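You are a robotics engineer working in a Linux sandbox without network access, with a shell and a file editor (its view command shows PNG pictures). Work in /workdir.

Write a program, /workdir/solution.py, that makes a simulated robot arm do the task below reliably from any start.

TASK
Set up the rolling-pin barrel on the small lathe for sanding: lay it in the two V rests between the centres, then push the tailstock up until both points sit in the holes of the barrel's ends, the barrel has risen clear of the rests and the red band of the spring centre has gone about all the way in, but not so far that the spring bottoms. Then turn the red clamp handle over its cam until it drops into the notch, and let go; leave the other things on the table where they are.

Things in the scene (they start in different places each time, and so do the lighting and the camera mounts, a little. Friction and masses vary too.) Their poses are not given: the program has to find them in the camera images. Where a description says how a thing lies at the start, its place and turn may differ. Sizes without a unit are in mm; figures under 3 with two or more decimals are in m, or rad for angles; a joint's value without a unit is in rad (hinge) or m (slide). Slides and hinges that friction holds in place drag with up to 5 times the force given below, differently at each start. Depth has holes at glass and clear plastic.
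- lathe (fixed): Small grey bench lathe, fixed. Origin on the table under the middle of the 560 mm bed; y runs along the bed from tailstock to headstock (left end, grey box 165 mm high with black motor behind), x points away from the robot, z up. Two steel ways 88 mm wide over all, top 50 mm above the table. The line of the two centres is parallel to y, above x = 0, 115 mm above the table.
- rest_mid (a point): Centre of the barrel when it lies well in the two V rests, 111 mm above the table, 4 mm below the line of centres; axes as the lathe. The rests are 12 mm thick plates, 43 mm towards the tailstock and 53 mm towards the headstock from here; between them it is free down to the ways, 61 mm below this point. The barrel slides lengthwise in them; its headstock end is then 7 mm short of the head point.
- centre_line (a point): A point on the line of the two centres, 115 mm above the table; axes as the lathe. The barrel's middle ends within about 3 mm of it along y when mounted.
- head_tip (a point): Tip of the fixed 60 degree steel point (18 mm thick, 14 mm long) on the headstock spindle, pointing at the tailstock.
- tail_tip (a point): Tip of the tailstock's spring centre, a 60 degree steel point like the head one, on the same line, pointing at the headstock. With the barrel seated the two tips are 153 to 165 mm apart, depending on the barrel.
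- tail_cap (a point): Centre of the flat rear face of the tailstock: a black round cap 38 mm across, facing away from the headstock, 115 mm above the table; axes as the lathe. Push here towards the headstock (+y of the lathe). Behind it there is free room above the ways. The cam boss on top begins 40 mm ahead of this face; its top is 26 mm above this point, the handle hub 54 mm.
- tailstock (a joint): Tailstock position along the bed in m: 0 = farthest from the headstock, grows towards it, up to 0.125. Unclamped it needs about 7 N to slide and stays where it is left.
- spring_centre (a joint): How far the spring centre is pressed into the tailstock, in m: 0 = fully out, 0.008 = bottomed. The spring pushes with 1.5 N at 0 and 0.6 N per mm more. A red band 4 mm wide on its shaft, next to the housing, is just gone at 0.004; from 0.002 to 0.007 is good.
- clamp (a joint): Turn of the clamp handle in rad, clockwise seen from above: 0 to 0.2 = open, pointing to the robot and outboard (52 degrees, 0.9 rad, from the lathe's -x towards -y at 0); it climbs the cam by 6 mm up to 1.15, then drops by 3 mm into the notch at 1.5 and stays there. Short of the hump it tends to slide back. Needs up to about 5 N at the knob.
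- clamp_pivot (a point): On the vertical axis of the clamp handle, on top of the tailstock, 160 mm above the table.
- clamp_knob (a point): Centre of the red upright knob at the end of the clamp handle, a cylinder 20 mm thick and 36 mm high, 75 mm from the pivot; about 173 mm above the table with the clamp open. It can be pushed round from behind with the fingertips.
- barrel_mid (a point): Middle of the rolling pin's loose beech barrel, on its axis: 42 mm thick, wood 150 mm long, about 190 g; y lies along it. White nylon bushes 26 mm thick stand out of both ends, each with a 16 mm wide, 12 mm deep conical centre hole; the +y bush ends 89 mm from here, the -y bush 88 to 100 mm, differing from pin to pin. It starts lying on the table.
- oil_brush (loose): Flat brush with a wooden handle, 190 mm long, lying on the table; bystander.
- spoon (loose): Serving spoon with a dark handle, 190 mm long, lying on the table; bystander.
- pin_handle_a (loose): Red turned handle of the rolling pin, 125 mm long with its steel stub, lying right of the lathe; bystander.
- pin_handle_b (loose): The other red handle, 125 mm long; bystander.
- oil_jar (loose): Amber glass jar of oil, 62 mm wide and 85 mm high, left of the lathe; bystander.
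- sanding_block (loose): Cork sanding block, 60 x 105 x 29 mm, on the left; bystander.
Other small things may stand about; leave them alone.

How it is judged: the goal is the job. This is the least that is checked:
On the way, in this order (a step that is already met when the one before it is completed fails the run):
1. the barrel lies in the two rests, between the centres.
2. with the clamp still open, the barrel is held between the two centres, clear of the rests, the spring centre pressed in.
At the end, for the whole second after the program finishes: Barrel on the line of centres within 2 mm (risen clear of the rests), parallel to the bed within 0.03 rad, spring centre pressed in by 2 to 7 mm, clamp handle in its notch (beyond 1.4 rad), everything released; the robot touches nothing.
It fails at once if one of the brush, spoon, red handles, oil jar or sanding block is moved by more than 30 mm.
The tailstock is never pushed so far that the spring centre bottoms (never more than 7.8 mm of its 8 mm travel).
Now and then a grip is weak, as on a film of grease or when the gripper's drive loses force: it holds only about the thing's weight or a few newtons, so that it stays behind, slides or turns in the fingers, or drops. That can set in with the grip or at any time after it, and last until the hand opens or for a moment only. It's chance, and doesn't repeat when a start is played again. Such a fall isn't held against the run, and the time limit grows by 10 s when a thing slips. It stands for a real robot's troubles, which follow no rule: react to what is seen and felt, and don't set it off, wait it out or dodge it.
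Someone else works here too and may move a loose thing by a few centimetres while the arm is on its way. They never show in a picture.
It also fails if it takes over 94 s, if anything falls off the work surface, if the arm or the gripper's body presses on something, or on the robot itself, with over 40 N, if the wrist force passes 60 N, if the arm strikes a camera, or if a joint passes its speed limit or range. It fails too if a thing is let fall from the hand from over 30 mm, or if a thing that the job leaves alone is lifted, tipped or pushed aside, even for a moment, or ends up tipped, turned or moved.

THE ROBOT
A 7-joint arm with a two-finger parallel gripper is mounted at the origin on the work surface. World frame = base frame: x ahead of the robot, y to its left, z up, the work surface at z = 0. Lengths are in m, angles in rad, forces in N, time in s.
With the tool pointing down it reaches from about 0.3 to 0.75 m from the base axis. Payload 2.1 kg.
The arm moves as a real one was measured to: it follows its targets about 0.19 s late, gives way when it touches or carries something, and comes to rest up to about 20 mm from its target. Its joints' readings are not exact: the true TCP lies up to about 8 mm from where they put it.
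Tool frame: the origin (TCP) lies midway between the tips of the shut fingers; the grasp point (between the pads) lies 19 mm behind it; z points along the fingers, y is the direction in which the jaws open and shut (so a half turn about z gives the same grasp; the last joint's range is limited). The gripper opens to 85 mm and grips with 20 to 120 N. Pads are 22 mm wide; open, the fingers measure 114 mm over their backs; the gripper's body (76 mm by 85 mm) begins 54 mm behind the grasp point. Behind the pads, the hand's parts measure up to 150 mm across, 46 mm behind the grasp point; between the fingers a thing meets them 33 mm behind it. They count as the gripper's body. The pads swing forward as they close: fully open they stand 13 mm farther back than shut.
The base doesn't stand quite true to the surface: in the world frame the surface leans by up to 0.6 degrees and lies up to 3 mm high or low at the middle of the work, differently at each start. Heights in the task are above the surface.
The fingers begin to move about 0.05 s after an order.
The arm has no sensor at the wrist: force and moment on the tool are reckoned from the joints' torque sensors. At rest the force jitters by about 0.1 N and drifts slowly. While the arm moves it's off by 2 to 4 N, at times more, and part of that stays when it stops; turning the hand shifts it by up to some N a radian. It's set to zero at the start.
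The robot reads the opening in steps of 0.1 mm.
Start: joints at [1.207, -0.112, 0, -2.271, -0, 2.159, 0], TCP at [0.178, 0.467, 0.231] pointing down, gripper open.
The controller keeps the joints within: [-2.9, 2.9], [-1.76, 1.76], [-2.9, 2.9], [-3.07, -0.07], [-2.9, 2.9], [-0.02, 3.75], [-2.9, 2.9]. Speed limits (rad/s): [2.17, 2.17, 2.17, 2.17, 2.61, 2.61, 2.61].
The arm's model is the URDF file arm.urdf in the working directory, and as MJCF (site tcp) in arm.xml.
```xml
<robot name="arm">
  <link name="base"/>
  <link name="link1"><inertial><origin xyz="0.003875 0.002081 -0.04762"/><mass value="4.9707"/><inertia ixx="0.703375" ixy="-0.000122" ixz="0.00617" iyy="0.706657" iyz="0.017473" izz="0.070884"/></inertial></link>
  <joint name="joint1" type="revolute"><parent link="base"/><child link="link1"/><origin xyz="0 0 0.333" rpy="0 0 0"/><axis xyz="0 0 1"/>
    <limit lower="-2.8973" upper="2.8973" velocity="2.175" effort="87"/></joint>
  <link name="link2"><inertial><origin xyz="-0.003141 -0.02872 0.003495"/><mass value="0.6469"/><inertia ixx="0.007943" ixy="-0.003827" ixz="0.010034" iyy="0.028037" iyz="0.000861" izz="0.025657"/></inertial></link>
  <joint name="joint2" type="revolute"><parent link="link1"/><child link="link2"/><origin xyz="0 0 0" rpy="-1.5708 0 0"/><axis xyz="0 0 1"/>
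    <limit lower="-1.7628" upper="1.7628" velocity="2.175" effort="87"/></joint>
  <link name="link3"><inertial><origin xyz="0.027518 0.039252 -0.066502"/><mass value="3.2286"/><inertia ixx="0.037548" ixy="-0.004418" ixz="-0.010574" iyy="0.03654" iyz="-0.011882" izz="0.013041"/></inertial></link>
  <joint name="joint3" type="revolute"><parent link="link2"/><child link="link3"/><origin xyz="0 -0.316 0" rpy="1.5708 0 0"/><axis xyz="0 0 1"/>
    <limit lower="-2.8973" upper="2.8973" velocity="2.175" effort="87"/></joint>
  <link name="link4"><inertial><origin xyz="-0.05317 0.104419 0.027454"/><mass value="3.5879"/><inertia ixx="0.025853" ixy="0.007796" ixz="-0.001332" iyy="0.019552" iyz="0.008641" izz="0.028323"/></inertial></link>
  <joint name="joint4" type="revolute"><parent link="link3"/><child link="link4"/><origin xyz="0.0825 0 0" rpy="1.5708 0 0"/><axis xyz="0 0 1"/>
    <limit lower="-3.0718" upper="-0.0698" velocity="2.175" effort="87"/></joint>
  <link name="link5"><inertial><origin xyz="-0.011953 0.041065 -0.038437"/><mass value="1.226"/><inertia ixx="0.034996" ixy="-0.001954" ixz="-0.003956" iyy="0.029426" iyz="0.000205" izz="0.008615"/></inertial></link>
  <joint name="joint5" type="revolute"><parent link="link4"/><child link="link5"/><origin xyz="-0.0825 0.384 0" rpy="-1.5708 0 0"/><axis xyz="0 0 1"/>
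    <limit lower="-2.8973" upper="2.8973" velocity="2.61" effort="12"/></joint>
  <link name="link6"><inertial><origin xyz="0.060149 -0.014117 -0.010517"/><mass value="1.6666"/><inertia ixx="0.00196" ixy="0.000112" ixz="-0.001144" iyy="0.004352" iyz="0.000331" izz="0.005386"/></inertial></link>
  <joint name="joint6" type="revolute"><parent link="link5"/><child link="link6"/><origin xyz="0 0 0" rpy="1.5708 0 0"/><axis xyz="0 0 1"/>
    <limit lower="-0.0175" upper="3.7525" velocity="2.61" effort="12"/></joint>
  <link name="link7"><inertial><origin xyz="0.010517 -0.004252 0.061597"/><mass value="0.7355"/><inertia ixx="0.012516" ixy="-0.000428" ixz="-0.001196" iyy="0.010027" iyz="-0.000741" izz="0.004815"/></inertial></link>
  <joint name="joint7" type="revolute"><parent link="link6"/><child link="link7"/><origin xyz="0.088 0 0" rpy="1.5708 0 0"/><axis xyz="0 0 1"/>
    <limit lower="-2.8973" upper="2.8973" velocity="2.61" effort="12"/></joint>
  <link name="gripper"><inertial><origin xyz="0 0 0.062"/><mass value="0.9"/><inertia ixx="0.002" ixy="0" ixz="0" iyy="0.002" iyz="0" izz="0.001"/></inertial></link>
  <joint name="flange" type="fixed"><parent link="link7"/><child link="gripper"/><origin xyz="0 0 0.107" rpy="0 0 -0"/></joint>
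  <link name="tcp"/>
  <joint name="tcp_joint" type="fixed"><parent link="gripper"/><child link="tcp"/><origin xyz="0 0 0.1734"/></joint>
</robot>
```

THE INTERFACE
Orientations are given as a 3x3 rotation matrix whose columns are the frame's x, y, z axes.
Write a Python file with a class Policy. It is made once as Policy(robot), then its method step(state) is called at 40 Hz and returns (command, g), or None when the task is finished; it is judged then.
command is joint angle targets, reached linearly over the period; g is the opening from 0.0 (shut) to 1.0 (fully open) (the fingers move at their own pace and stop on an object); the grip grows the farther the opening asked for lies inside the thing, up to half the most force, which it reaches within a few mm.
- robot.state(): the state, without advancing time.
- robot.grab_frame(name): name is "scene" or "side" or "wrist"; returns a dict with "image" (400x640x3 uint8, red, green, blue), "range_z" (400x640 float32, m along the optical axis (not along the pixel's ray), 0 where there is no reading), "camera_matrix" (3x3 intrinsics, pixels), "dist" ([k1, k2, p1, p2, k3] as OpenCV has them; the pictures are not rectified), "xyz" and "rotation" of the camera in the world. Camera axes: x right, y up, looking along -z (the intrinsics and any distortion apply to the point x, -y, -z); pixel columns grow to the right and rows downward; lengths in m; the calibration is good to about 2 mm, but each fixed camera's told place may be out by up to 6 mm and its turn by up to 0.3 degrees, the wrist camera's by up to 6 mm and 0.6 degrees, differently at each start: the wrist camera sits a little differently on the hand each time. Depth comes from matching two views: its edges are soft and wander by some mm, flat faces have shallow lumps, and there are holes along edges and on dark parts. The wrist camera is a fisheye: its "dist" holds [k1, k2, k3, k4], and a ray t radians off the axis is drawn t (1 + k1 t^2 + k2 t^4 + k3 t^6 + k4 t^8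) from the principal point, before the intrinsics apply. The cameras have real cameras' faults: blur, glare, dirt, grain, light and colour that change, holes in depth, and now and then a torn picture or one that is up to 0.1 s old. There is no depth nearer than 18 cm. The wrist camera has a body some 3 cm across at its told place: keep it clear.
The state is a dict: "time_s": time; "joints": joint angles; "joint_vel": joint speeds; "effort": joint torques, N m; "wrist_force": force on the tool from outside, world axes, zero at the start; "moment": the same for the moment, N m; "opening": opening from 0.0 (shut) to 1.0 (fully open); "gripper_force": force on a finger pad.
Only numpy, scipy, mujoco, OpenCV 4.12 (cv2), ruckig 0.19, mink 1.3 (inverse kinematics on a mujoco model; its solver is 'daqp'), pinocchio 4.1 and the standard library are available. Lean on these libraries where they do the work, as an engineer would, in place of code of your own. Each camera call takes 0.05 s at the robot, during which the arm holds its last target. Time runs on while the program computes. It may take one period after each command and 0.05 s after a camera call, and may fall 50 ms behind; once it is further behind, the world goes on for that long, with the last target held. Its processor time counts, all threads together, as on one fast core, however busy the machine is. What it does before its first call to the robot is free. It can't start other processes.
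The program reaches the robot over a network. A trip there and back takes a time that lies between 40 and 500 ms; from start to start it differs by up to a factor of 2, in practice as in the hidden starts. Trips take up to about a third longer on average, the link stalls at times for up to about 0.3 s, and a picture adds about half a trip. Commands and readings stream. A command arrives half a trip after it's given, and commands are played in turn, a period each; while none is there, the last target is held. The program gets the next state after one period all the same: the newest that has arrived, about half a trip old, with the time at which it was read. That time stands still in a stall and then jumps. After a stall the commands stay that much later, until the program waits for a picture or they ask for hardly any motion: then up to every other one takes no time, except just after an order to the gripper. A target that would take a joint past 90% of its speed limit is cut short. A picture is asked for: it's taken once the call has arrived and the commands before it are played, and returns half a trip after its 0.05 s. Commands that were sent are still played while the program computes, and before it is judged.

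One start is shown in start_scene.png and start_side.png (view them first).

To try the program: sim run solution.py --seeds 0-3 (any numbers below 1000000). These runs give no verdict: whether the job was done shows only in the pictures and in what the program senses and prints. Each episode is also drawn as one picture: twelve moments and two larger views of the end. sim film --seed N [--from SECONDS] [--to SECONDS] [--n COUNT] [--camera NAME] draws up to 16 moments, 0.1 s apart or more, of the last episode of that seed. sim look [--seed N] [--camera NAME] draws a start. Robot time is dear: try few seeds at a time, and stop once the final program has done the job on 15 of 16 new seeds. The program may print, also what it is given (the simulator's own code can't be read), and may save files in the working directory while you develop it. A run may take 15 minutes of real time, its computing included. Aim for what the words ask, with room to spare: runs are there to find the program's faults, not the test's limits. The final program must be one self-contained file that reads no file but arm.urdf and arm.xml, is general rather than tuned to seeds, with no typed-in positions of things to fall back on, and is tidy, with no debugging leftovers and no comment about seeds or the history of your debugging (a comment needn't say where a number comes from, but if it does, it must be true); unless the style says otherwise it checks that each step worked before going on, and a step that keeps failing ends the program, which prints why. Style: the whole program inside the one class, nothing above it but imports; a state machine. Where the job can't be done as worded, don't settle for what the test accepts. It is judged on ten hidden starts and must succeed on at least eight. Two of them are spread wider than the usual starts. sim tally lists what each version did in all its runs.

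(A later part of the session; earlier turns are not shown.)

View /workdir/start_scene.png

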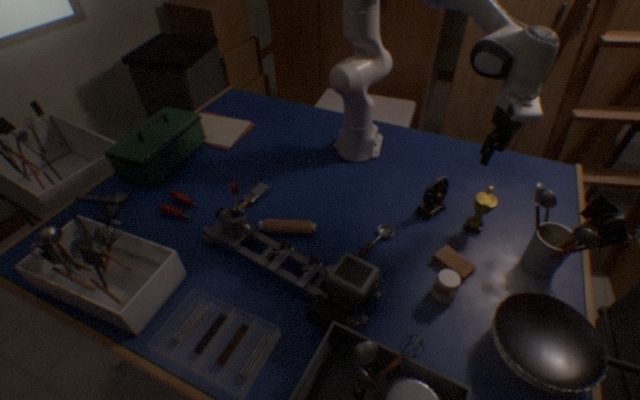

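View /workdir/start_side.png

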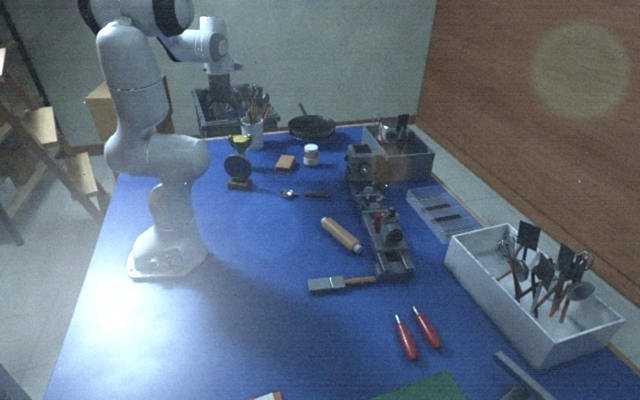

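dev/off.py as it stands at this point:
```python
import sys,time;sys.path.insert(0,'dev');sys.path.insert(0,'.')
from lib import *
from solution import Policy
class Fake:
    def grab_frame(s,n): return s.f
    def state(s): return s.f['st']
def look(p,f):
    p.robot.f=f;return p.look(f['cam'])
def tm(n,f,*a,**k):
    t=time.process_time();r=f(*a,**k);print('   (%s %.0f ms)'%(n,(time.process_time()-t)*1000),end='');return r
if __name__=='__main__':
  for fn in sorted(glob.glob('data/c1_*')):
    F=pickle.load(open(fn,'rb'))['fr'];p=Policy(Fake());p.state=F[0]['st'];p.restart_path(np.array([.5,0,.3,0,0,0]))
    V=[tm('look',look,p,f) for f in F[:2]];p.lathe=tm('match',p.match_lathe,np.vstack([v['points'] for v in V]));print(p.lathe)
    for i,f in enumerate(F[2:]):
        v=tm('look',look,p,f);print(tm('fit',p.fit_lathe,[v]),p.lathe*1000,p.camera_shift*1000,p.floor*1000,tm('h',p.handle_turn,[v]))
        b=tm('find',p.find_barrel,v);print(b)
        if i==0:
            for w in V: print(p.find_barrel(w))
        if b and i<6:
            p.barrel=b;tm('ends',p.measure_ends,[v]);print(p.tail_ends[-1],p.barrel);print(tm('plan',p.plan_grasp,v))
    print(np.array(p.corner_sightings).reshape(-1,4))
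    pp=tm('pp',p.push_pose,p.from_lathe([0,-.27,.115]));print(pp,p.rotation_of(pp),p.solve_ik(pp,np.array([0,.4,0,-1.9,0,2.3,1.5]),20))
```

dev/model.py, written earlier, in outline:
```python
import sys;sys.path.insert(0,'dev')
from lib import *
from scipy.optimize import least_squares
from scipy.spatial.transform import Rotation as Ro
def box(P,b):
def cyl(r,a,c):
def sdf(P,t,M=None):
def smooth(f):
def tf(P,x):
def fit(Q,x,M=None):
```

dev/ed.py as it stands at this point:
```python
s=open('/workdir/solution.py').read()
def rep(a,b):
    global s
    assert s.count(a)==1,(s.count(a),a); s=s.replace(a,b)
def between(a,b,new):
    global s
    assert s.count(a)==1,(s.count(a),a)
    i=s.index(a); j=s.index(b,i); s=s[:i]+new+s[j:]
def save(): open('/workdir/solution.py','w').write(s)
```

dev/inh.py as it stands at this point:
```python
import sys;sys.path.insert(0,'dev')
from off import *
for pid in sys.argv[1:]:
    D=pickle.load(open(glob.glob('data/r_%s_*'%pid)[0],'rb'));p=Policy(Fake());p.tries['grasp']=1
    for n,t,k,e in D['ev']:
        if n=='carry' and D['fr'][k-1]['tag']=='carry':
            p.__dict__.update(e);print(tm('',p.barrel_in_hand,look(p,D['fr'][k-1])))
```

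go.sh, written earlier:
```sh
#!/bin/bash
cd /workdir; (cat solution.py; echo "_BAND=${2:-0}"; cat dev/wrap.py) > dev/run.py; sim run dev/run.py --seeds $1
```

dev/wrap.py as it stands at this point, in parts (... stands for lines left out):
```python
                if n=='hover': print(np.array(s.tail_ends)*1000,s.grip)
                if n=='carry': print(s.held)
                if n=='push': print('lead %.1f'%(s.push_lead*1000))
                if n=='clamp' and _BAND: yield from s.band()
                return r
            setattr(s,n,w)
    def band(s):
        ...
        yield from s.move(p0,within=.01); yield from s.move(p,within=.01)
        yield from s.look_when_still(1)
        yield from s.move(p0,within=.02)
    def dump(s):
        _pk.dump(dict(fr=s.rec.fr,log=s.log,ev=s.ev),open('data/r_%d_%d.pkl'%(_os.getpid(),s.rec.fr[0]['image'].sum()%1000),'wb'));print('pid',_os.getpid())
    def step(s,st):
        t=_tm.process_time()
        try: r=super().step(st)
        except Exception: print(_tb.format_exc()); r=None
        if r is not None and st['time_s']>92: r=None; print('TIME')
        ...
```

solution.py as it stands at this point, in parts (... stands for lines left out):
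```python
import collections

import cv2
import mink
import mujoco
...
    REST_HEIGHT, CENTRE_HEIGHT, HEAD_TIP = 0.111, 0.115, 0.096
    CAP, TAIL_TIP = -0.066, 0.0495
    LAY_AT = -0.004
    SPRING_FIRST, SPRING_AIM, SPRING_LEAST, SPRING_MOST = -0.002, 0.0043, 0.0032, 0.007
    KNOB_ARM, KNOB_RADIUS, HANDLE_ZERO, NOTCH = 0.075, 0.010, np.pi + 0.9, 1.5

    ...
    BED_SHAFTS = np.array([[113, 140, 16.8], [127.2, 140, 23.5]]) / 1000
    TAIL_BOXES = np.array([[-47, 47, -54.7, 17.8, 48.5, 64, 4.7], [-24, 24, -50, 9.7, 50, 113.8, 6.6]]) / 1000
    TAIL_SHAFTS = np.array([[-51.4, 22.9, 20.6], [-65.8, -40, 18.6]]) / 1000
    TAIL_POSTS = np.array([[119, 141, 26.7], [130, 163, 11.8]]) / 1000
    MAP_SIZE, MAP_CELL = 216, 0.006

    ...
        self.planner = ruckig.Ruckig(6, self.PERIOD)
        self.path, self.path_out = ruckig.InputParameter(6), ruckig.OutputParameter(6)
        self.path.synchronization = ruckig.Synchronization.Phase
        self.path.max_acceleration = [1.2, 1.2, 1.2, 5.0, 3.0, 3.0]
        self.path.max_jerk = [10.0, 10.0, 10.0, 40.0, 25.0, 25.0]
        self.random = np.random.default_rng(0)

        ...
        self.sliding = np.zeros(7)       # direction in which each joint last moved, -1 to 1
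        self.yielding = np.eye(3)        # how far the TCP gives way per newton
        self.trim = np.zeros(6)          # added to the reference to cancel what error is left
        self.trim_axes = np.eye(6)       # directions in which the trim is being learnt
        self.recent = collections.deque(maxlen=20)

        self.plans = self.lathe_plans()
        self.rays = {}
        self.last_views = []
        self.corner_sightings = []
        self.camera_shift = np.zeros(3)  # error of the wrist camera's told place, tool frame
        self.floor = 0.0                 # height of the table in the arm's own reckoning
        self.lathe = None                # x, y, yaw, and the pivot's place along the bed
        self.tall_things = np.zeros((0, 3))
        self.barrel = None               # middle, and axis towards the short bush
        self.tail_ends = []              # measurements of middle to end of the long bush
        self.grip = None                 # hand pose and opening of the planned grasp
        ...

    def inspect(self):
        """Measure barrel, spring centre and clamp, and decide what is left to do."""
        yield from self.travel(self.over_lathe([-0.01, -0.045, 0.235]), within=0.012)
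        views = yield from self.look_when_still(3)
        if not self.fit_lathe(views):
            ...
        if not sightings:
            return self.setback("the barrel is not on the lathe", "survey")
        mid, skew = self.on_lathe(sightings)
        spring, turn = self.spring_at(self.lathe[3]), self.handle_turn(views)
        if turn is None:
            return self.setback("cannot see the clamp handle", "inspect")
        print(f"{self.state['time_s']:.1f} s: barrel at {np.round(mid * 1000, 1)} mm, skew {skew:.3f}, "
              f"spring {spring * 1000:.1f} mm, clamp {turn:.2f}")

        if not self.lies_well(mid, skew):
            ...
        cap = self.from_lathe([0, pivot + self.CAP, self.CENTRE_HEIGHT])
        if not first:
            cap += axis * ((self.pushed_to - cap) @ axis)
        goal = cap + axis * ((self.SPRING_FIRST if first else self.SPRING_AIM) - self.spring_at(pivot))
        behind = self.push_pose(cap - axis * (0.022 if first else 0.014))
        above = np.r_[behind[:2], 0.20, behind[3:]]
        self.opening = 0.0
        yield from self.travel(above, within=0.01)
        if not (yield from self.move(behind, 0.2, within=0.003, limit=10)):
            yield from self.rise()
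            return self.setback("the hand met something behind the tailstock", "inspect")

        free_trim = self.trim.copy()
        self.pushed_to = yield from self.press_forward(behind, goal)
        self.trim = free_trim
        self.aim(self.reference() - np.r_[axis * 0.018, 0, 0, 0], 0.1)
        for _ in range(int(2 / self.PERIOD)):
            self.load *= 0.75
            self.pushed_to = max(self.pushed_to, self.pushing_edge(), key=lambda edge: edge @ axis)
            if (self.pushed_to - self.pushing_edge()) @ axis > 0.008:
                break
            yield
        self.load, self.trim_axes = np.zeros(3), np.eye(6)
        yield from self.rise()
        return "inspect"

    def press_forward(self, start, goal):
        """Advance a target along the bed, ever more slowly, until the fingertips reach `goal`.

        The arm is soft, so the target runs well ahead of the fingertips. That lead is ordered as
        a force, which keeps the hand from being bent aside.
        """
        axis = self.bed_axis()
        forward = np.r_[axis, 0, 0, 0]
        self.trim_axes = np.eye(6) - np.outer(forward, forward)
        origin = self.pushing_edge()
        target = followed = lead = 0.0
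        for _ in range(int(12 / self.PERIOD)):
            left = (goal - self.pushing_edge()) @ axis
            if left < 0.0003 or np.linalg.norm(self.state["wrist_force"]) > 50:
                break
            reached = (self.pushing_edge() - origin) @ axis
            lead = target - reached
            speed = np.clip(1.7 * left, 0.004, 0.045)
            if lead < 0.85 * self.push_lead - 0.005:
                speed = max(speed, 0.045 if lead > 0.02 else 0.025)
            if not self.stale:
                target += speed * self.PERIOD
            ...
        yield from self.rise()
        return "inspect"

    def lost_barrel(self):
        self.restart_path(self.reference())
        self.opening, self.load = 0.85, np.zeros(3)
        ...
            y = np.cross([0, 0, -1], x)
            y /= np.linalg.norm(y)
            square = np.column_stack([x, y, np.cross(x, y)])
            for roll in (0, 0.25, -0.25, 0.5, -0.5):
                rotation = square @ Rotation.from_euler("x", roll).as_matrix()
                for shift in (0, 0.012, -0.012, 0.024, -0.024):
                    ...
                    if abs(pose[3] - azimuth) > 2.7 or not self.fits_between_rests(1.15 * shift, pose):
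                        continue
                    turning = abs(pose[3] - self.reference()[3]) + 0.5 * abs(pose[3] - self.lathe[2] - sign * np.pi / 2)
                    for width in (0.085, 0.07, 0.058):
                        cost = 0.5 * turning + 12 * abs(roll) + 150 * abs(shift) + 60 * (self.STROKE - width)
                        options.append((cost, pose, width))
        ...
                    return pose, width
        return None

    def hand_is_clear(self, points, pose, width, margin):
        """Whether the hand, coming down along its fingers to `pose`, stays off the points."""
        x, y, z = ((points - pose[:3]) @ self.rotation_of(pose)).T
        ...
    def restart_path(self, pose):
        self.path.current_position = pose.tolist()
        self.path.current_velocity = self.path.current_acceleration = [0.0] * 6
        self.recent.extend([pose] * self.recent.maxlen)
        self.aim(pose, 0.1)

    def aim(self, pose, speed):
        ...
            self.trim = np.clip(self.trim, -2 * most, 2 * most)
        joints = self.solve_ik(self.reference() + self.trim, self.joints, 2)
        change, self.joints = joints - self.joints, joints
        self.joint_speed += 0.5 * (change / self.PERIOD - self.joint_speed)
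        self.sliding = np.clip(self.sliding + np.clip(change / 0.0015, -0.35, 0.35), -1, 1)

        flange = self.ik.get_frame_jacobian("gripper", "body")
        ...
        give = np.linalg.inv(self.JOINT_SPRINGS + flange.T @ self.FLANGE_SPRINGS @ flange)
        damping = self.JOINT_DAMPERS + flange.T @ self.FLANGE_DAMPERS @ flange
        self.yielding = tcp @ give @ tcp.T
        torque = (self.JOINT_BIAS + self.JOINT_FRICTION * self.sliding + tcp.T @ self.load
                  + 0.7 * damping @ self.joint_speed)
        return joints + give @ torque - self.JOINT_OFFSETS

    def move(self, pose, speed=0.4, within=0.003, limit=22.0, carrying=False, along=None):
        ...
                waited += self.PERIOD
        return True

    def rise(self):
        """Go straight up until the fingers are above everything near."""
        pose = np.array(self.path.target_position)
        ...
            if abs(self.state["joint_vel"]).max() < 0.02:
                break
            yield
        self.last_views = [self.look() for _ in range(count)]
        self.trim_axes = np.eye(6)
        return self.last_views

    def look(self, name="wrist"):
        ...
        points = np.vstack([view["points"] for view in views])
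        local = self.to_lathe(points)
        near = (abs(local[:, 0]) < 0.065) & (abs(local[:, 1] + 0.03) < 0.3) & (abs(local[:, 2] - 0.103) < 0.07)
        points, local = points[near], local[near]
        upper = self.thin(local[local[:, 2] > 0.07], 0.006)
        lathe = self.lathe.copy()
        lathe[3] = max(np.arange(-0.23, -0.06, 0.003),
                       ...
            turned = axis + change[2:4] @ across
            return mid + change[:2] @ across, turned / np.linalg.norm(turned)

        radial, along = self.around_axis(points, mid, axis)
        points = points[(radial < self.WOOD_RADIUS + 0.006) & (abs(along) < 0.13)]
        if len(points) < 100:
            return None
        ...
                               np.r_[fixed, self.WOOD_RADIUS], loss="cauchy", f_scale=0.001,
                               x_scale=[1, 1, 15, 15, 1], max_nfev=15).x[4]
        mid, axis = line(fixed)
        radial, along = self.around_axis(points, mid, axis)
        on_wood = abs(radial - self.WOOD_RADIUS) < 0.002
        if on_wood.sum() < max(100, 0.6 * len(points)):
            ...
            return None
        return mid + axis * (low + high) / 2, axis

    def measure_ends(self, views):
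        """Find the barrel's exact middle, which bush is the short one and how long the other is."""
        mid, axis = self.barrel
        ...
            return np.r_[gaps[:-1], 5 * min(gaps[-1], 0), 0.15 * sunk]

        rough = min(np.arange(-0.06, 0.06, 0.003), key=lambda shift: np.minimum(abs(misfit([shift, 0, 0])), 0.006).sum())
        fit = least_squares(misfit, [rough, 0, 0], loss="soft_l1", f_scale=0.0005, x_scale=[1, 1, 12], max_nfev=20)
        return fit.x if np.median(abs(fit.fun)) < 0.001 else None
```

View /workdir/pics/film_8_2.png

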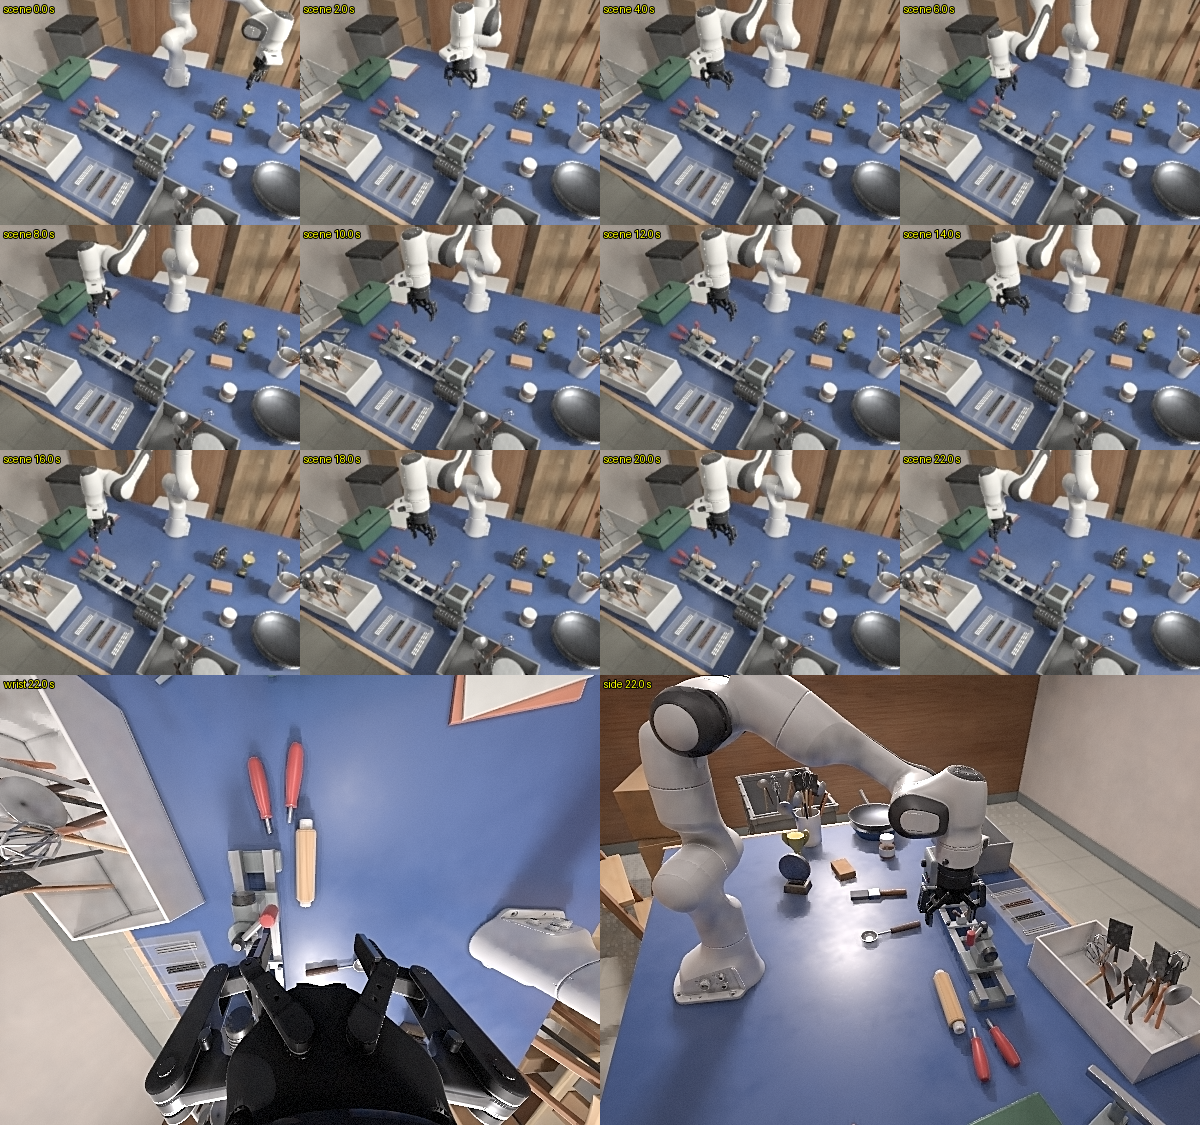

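```bash
cd /workdir; rm data/r_9896*; cat > dev/cmp.py <<'E'
import sys;sys.path.insert(0,'dev')
from off import *
from model import ortho,Ro
rows=[]
for pid in sys.argv[1:]:
    D=pickle.load(open(glob.glob('data/r_%s_*'%pid)[0],'rb'));p=Policy(Fake());e=D['ev'][-1][3];p.__dict__.update(e);p.tries['grasp']=1
    I=[f for f in D['fr'] if f['tag']=='inspect'];t0=None
    for f in I:
        v=look(p,f);p.fit_lathe([v]);print('%.1f'%(p.lathe[3]*1000),end=' ')
    print()
    for f in [I[-4],I[-1]]:
        v=look(p,f);ok=p.fit_lathe([v]);t0=t0 or p.lathe[3];R=Ro.from_euler('z',p.lathe[2]).as_matrix()
        rows.append(np.hstack([ortho(v,R,p.from_lathe([0,t0,0]),169,(-24,24),(-20,20)),ortho(v,R,p.from_lathe([0,t0,0]),120,(-24,24),(12,60)),ortho(v,R,p.from_lathe([0,t0,0]),125,(-24,24),(-75,-40)),ortho(v,R,p.from_lathe([0,t0,0]),64,(-56,-8),(-65,30))]))
cv2.imwrite('pics/t.png',np.vstack(rows))
E
python dev/cmp.py 5823 9895
```

View /workdir/pics/t.png

```text
-183.5 -183.4 -183.4 -112.7 -112.8 -112.8 -105.3 -105.3 -105.2 -104.9 -104.8 -103.9 
-186.5 -186.0 -186.6 -108.7 -108.9 -109.0 -102.1 -102.2 -102.1 -101.5 -101.2 -100.4
```

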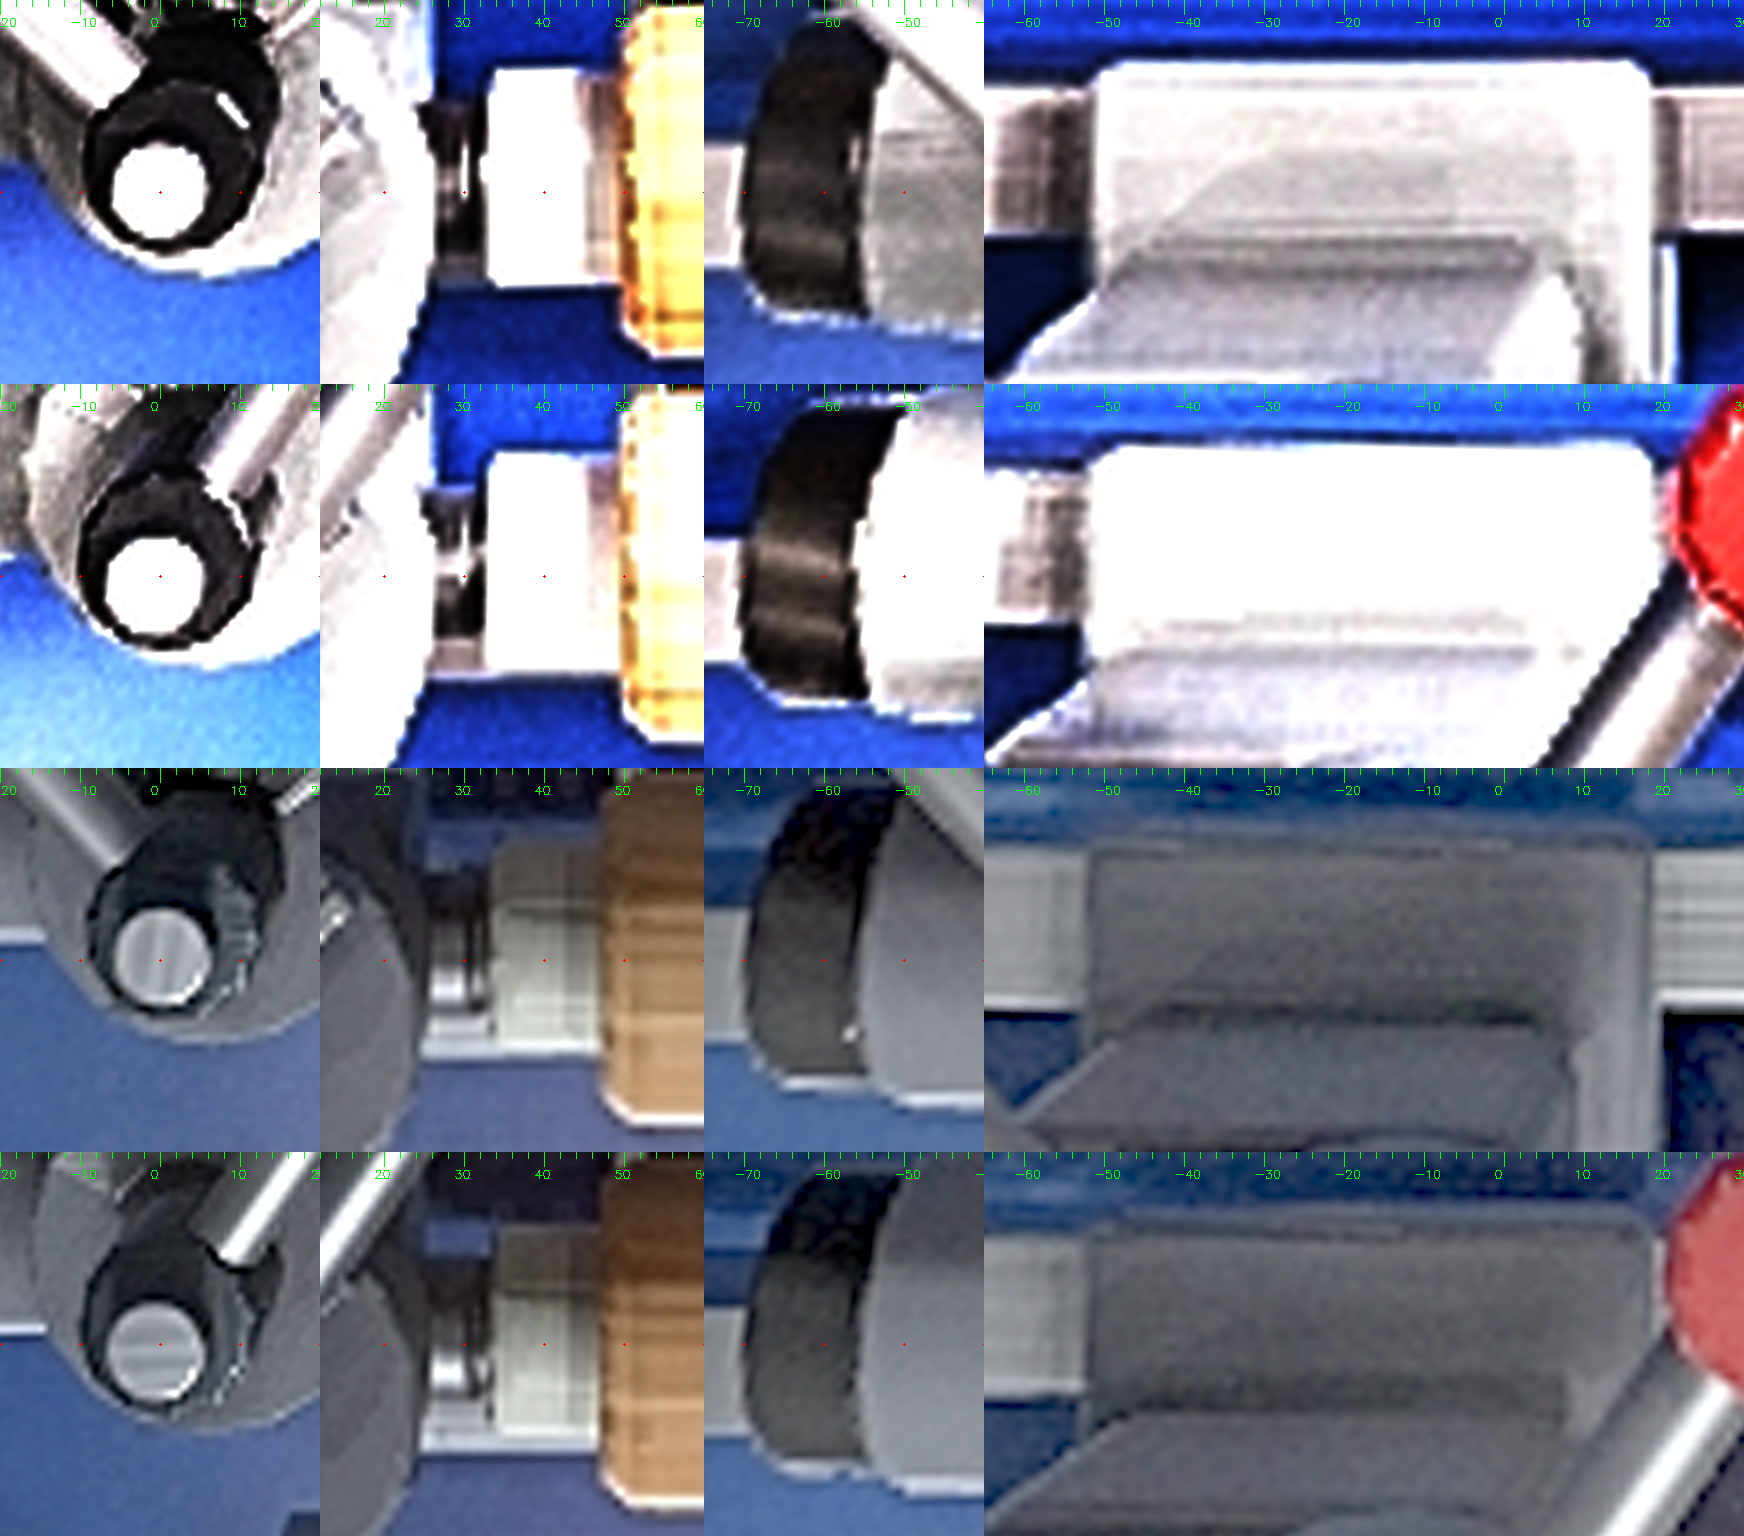

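```bash
cd /workdir; python - <<'E'
import sys;sys.path.insert(0,'dev')
from ed import *
rep("-0.002, 0.0043, 0.0032, 0.007","-0.002, 0.0045, 0.0033, 0.007")
rep("""TAIL_POSTS = np.array([[119, 141, 26.7], [130, 163, 11.8]]) / 1000""","""TAIL_POSTS = np.array([[119, 141, 26.7], [130, 163, 11.8]]) / 1000""")
rep("""        points, local = points[near], local[near]
""","""        near &= (local[:, 2] < 0.1425) | (local[:, 1] > 0.1)  # not the clamp handle, which moves
        points, local = points[near], local[near]
""")
rep("self.over_lathe([-0.01, -0.045, 0.235])","self.over_lathe([0.025, -0.025, 0.24])")
# servo
rep("""        self.joint_speed += 0.5 * (change / self.PERIOD - self.joint_speed)
""","""        planned = change / self.PERIOD if any(self.path.current_velocity) else 0
        speeding_up = 0.6 * (planned - self.joint_speed) / self.PERIOD
        self.joint_speed += speeding_up * self.PERIOD
""")
rep("""        torque = (self.JOINT_BIAS + self.JOINT_FRICTION * self.sliding + tcp.T @ self.load
                  + 0.7 * damping @ self.joint_speed)
""","""        inertia = self.ik.get_inertia_matrix()
        torque = (self.JOINT_BIAS + self.JOINT_FRICTION * self.sliding + tcp.T @ self.load
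                  + 0.7 * (damping @ self.joint_speed + inertia @ speeding_up))
""")
rep("""        self.recent.extend([pose] * self.recent.maxlen)
""","""        self.recent.extend([pose] * self.recent.maxlen)
""")
rep("[10.0, 10.0, 10.0, 40.0, 25.0, 25.0]","[6.0, 6.0, 6.0, 25.0, 15.0, 15.0]")
rep("[1.2, 1.2, 1.2, 5.0, 3.0, 3.0]","[1.0, 1.0, 1.0, 4.0, 2.5, 2.5]")
between("        goal = cap + axis","    def lost_barrel(",'''        goal = cap + axis * ((self.SPRING_FIRST if first else self.SPRING_AIM) - self.spring_at(pivot))
        start = cap - axis * (0.022 if first else 0.014)
        behind, forward = self.push_pose(start), np.r_[axis, 0, 0, 0]
        self.opening = 0.0
        yield from self.travel(np.r_[behind[:2], 0.20, behind[3:]], within=0.008)
        if not (yield from self.move(behind, 0.15, within=0.003, limit=10)):
            yield from self.rise()
            return self.setback("the hand met something behind the tailstock", "inspect")
        farthest, self.push_lead = yield from self.press(
            lambda way: behind + forward * way, lambda: (self.pushing_edge() - start) @ axis,
            (goal - start) @ axis, limit=50, known_lead=self.push_lead)
        self.pushed_to = start + axis * farthest
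        yield from self.rise()
        return "inspect"

    def clamp(self):
        """Take the knob loosely between the fingers and sweep it round with one pad."""
        gap = 0.05
        ahead = gap / 2 - self.KNOB_RADIUS
        pivot = np.array([0, self.lathe[3], 0])
        start = self.turn - 0.2

        def around(way, height=0.164):
            angle = self.HANDLE_ZERO - start - way / self.KNOB_ARM
            spot = Rotation.from_euler("z", angle).apply([self.KNOB_ARM, -ahead, height])
            return self.over_lathe(pivot + spot, yaw=angle - np.pi)

        def swept():
            x, y, _ = self.to_lathe(self.pose()[:3]) - pivot
            angle = np.arctan2(y, x) % (2 * np.pi) + np.arctan2(ahead, self.KNOB_ARM)
            return (self.HANDLE_ZERO - start - angle) * self.KNOB_ARM

        self.opening = gap / self.STROKE
        yield from self.travel(around(0, self.TRAVEL_HEIGHT), within=0.004)
        if not (yield from self.move(around(0), 0.1, within=0.003, limit=9)):
            yield from self.rise()
            return self.setback("the hand met something at the clamp knob", "inspect")
        end = self.NOTCH + 0.05 * (self.tries["clamp"] - 1)
        yield from self.press(around, swept, (end - start) * self.KNOB_ARM, limit=38)
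        yield from self.rise()
        return "inspect"

''')
rep("""    def rise(self):""",'''    def press(self, pose_at, progress, length, limit, known_lead=0.0):
        """Push something along a path until `progress()` reaches `length`, then back off.

        A target advances along the path, ever more slowly. The arm is soft, so under load the
        target runs far ahead; most of that lead is ordered as a force, which keeps the hand on
        the path. Returns the farthest progress and the lead it took.
        """
        self.trim_axes = np.zeros((6, 6))
        target = followed = lead = overdue = 0.0
        for _ in range(int(12 / self.PERIOD)):
            reached = progress()
            if length - reached < 0.0003 or overdue > 3 or np.linalg.norm(self.state["wrist_force"]) > limit:
                break
            lead = target - reached
            speed = np.clip(1.7 * (length - reached), 0.004, 0.045)
            if lead < 0.85 * known_lead - 0.005:
                speed = max(speed, 0.045 if lead > 0.02 else 0.025)
            elif speed == 0.004:
                overdue += self.PERIOD
            if not self.stale:
                target += speed * self.PERIOD
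            followed += 0.2 * max(reached - followed, 0)
            way = min(target, followed + 0.012, length)
            tangent = (pose_at(way + 0.001) - pose_at(way))[:3] / 0.001
            self.restart_path(pose_at(way))
            self.load = tangent * (target - way) / (tangent @ self.yielding @ tangent)
            yield
        farthest = progress()
        self.aim(pose_at(farthest - 0.016), 0.1)
        for _ in range(int(2 / self.PERIOD)):
            self.load *= 0.75
            farthest = max(farthest, progress())
            if progress() < farthest - 0.008:
                break
            yield
        self.load, self.trim_axes = np.zeros(3), np.eye(6)
        return farthest, lead

    def rise(self):''')
rep("""        spring, turn = self.spring_at(self.lathe[3]), self.handle_turn(views)
        if turn is None:
            return self.setback("cannot see the clamp handle", "inspect")
""","""        spring, turn = self.spring_at(self.lathe[3]), self.handle_turn(views)
        if turn is None:
            return self.setback("cannot see the clamp handle", "inspect")
        self.turn = turn
""")
rep("        self.last_views = []\n","")
rep("""        self.tall_things = np.zeros((0, 3))
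""","""        self.turn = 0.0                  # of the clamp handle
        self.tall_things = np.zeros((0, 3))
""")
rep("""        self.last_views = [self.look() for _ in range(count)]
        self.trim_axes = np.eye(6)
        return self.last_views""","""        self.trim_axes = np.eye(6)
        return [self.look() for _ in range(count)]""")
# grasp planning
rep("for roll in (0, 0.25, -0.25, 0.5, -0.5):","for roll in (0, 0.15, -0.15, 0.3, -0.3):")
between("                    for width in (0.085, 0.07, 0.058):","    def hand_is_clear",'''                    for width, margin in itertools.product((0.085, 0.07, 0.058), (0.014, 0.008, 0.003)):
                        cost = (0.5 * turning + 12 * abs(roll) + 120 * abs(shift) + 60 * (self.STROKE - width)
                                + 0.025 / margin)
                        options.append((cost, pose, width, margin))
        for _, pose, width, margin in sorted(options, key=lambda option: option[0]):
            if self.hand_is_clear(points, pose, width, margin) and self.reachable(pose, elbow=-0.5):
                return pose, width
        return None

''')
rep("import collections\n","import collections\nimport itertools\n")
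between("""        radial, along = self.around_axis(points, mid, axis)
        points = points[(radial < self.WOOD_RADIUS + 0.006)""","    def measure_ends",'''        def misfit(change, near):
            return self.around_axis(near, *line(change))[0] - self.WOOD_RADIUS - change[4:].sum()

        radial, along = self.around_axis(points, mid, axis)
        near = points[(radial < self.WOOD_RADIUS + 0.006) & (abs(along) < 0.07)]
        if len(near) < 100:
            return None
        free, fixed = (least_squares(misfit, np.zeros(count), loss="cauchy", f_scale=0.001, max_nfev=20,
                                     x_scale=[0.005, 0.005, 0.07, 0.07, 0.005][:count], args=(near,))
                       for count in (5, 4))
        if abs(free.x[4]) > 0.004 or np.median(abs(fixed.fun)) > 0.0012:
            return None
        mid, axis = line(fixed.x)
        radial, along = self.around_axis(points, mid, axis)
        along = np.sort(along[abs(radial - self.WOOD_RADIUS) < 0.002])
        runs = np.split(along, np.nonzero(np.diff(along) > 0.012)[0] + 1)
        low, high = np.percentile(max(runs, key=len), [1, 99])
        mid = mid + axis * (low + high) / 2
        return (mid, axis) if 0.1 < high - low < 0.165 and mid[2] > 0.014 else None

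''')
rep("""        fit = least_squares(misfit, [rough, 0, 0], loss="soft_l1", f_scale=0.0005, x_scale=[1, 1, 12], max_nfev=20)
        return fit.x if""","""        fit = least_squares(lambda change: misfit(change + [rough, 0, 0]), np.zeros(3), loss="soft_l1",
                            f_scale=0.0005, x_scale=[0.003, 0.003, 0.04], max_nfev=20)
        return fit.x + [rough, 0, 0] if""")
save()
w=open('dev/wrap.py').read()
i=w.index('    def band');j=w.index('    def step')
w=w[:i]+'''    def dump(s):
        k=_os.getpid();_pk.dump(dict(log=s.log,ev=s.ev),open('data/r_%d_0.pkl'%k,'wb'))
        for i in range(0,len(s.rec.fr),25): _pk.dump(s.rec.fr[i:i+25],open('data/f_%d_%03d.pkl'%(k,i),'wb'))
        print('pid',k)
'''+w[j:]
w=w.replace("                if n=='clamp' and _BAND: yield from s.band()\n","")
open('dev/wrap.py','w').write(w)
open('dev/lib.py','a').write('''
def load(pid):
    D=pickle.load(open(glob.glob('data/r_%s_*'%pid)[0],'rb'))
    if 'fr' not in D: D['fr']=sum((pickle.load(open(f,'rb')) for f in sorted(glob.glob('data/f_%s_*'%pid))),[])
    return D
''')
E
sed -i "s/pickle.load(open(glob.glob('data\/r_%s_\*'%pid)\[0\],'rb'))/load(pid)/" dev/show.py dev/band.py dev/inh.py dev/cmp.py
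export OMP_NUM_THREADS=1; python dev/cmp.py 5823 9895; python dev/inh.py 5822 5823; python dev/off.py | grep -E "find|^\(|^None"; df -h . | tail -1; dev/go.sh 2-4
```

```text
-183.4 -183.2 -183.3 -112.5 -112.7 -112.6 -105.2 -105.3 -105.1 -105.3 -104.4 -104.6 
-186.4 -186.0 -186.6 -108.6 -108.8 -108.9 -102.1 -102.2 -102.1 -101.4 -101.5 -101.6 
   ( 65 ms)[-0.0017 -0.0013  0.0316]
   ( 75 ms)[-0.0017 -0.0008  0.0421]
   ( 52 ms)[-0.0016 -0.0016  0.0484]
   ( 66 ms)[-0.0023 -0.0021  0.0487]
   ( 86 ms)[-0.0016 -0.001   0.0414]
   ( 43 ms)[ 0.0011 -0.0041  0.0423]
   ( 42 ms)[ 0.0022 -0.0023  0.038 ]
   (find 71 ms)(array([ 0.3958, -0.1966,  0.0205]), array([-0.7635, -0.6459,  0.0021]))
None
(array([ 0.3884, -0.1984,  0.0199]), array([-0.7685, -0.6399, -0.0013]))
   (find 104 ms)(array([ 0.3955, -0.1966,  0.0206]), array([0.7647, 0.6444, 0.003 ]))
   (find 87 ms)(array([ 0.4057, -0.1904,  0.0205]), array([ 0.7709,  0.637 , -0.0037]))
   (find 76 ms)(array([ 0.3991, -0.1988,  0.0206]), array([-0.7657, -0.6432,  0.0023]))
   (find 60 ms)(array([ 0.3959, -0.1971,  0.0205]), array([0.7586, 0.6515, 0.0008]))
   (find 42 ms)(array([ 0.3908, -0.2032,  0.0206]), array([0.7699, 0.6382, 0.0008]))
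   (find 36 ms)(array([ 0.3981, -0.1984,  0.0205]), array([ 0.7619,  0.6477, -0.0014]))
   (find 244 ms)None
   (find 178 ms)None
   (find 56 ms)(array([ 0.4592, -0.0515,  0.0204]), array([-0.9283, -0.3719,  0.0012]))
(array([ 0.4595, -0.0484,  0.0198]), array([0.9253, 0.3791, 0.0034]))
(array([ 0.4571, -0.0456,  0.0199]), array([ 0.9088,  0.4171, -0.0079]))
   (find 73 ms)(array([ 0.4584, -0.0515,  0.0206]), array([-0.9278, -0.3732, -0.0013]))
   (find 49 ms)(array([ 0.4567, -0.0512,  0.0205]), array([ 0.9242,  0.3819, -0.0014]))
   (find 48 ms)(array([ 0.46  , -0.051 ,  0.0205]), array([-0.9233, -0.3841,  0.0001]))
   (find 40 ms)(array([ 0.4601, -0.0491,  0.0205]), array([ 0.9232,  0.3842, -0.0014]))
   (find 40 ms)(array([ 0.4581, -0.0498,  0.0205]), array([-0.9232, -0.3844, -0.0019]))
   (find 33 ms)(array([ 0.4595, -0.0503,  0.0204]), array([-0.927 , -0.3751,  0.0002]))
   (find 115 ms)None
   (find 69 ms)(array([0.786 , 0.2803, 0.071 ]), array([-0.048 , -0.9756, -0.2143]))
/dev/vda        252G  2.5G   79G   3% /
seed 2: ran (50.8 s, 1.06 s of it while the program computed)
  peaks (forces smoothed over 0.04 s; joint_speed as a share of its limit): {'wrist_N': 16.1, 'joint_speed': 0.62}; upsets: ['barrel was moved 19 mm at 5.4 s']
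  printed:
    [0.0] locate [0.0] survey lathe [ 0.6331 -0.0173 -0.121  -0.1793] cam [-3.7631  2.4474  1.0992] floor -2.1 (array([ 0.4766, -0.2654,  0.0204]), array([ 0.1417,  0.9899, -0.    ]))
    [2.8] hover [91.8] (array([ 0.495 , -0.2747,  0.0057,  1.4241, -0.0197, -0.1487]), 0.058)
    [5.7] grasp [9.8] carry [-0.0083  0.001   0.0532]
    [12.5] lay [15.7] inspect 17.5 s: barrel at [  0.2   2.4 110.4] mm, skew 0.003, spring -69.1 mm, clamp 0.13
    [17.5] push lead 42.1
    [25.7] inspect 27.8 s: barrel at [  0.2  18.9 114.5] mm, skew 0.002, spring 1.2 mm, clamp 0.13
    [27.8] push lead 44.4
    [37.8] inspect 39.9 s: barrel at [  0.2  19.1 114.5] mm, skew 0.001, spring 4.3 mm, clamp 0.13
    [39.9] clamp [47.6] inspect 48.8 s: barrel at [  0.2  18.9 114.5] mm, skew 0.003, spring 4.4 mm, clamp 1.50
    The barrel is mounted and the tailstock clamped.
    pid 14810
seed 3: ran (50.59 s, 1.08 s of it while the program computed)
  peaks (forces smoothed over 0.04 s; joint_speed as a share of its limit): {'wrist_N': 15.69, 'joint_speed': 0.63}; upsets: ['barrel was moved 25 mm at 4.3 s']
  printed:
    [0.0] locate [0.0] survey lathe [ 0.5602 -0.0269  0.0292 -0.1774] cam [0.7953 1.7824 3.2106] floor -3.7 (array([0.4696, 0.3251, 0.0207]), array([0.5408, 0.8412, 0.    ]))
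    [2.7] hover 5.7 s: the barrel has moved
    [] (array([ 0.4629,  0.3488,  0.0026,  1.0003, -0.0004,  0.0002]), 0.085)
    [5.7] hover [95.] (array([ 0.4638,  0.3503,  0.0027,  1.0003,  0.    , -0.    ]), 0.085)
    [7.0] grasp [11.3] carry [-0.0002 -0.0013  0.0328]
    [14.3] lay [18.3] inspect 20.2 s: barrel at [  0.4  -4.8 110.8] mm, skew 0.002, spring -64.0 mm, clamp 0.03
    [20.2] push lead 36.3
    [27.7] inspect 29.4 s: barrel at [  0.4  18.  114.3] mm, skew 0.006, spring -1.3 mm, clamp 0.03
    [29.4] push lead 42.6
    [38.6] inspect 40.3 s: barrel at [  0.3  17.9 114.8] mm, skew 0.002, spring 4.1 mm, clamp 0.03
    [40.3] clamp [47.5] inspect 48.6 s: barrel at [  0.3  17.1 114.8] mm, skew 0.002, spring 4.0 mm, clamp 1.50
    The barrel is mounted and the tailstock clamped.
    pid 14807
seed 4: ran (47.53 s, 0.92 s of it while the program computed)
  peaks (forces smoothed over 0.04 s; joint_speed as a share of its limit): {'wrist_N': 16.05, 'joint_speed': 0.62}
  printed:
    [0.0] locate [0.0] survey lathe [ 0.6464  0.0975 -0.1155 -0.1887] cam [ 2.8635  0.6757 -1.2301] floor -2.5 (array([0.4579, 0.0797, 0.0206]), array([0.9886, 0.1508, 0.0001]))
    [2.5] hover [98.6] (array([ 0.4565,  0.0797,  0.0027,  0.1459, -0.    ,  0.0003]), 0.085)
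    [4.2] grasp [8.6] carry [-0.0074 -0.0009  0.0345]
    [11.1] lay [14.2] inspect 15.9 s: barrel at [  0.5  -0.1 111. ] mm, skew 0.001, spring -71.4 mm, clamp 0.05
    [15.9] push lead 36.4
    [23.6] inspect 25.4 s: barrel at [  0.3  18.  114.3] mm, skew 0.005, spring -2.4 mm, clamp 0.05
    [25.4] push lead 43.5
    [34.9] inspect 36.9 s: barrel at [  0.4  17.9 115. ] mm, skew 0.001, spring 4.2 mm, clamp 0.05
    [36.9] clamp [44.4] inspect 45.6 s: barrel at [  0.6  18.  115. ] mm, skew 0.001, spring 4.1 mm, clamp 1.51
    The barrel is mounted and the tailstock clamped.
    pid 14808
seed 2 drawn, picture: /workdir/pics/film_11_2.png
seed 3 drawn, picture: /workdir/pics/film_11_3.png
seed 4 drawn, picture: /workdir/pics/film_11_4.png
3 run
```

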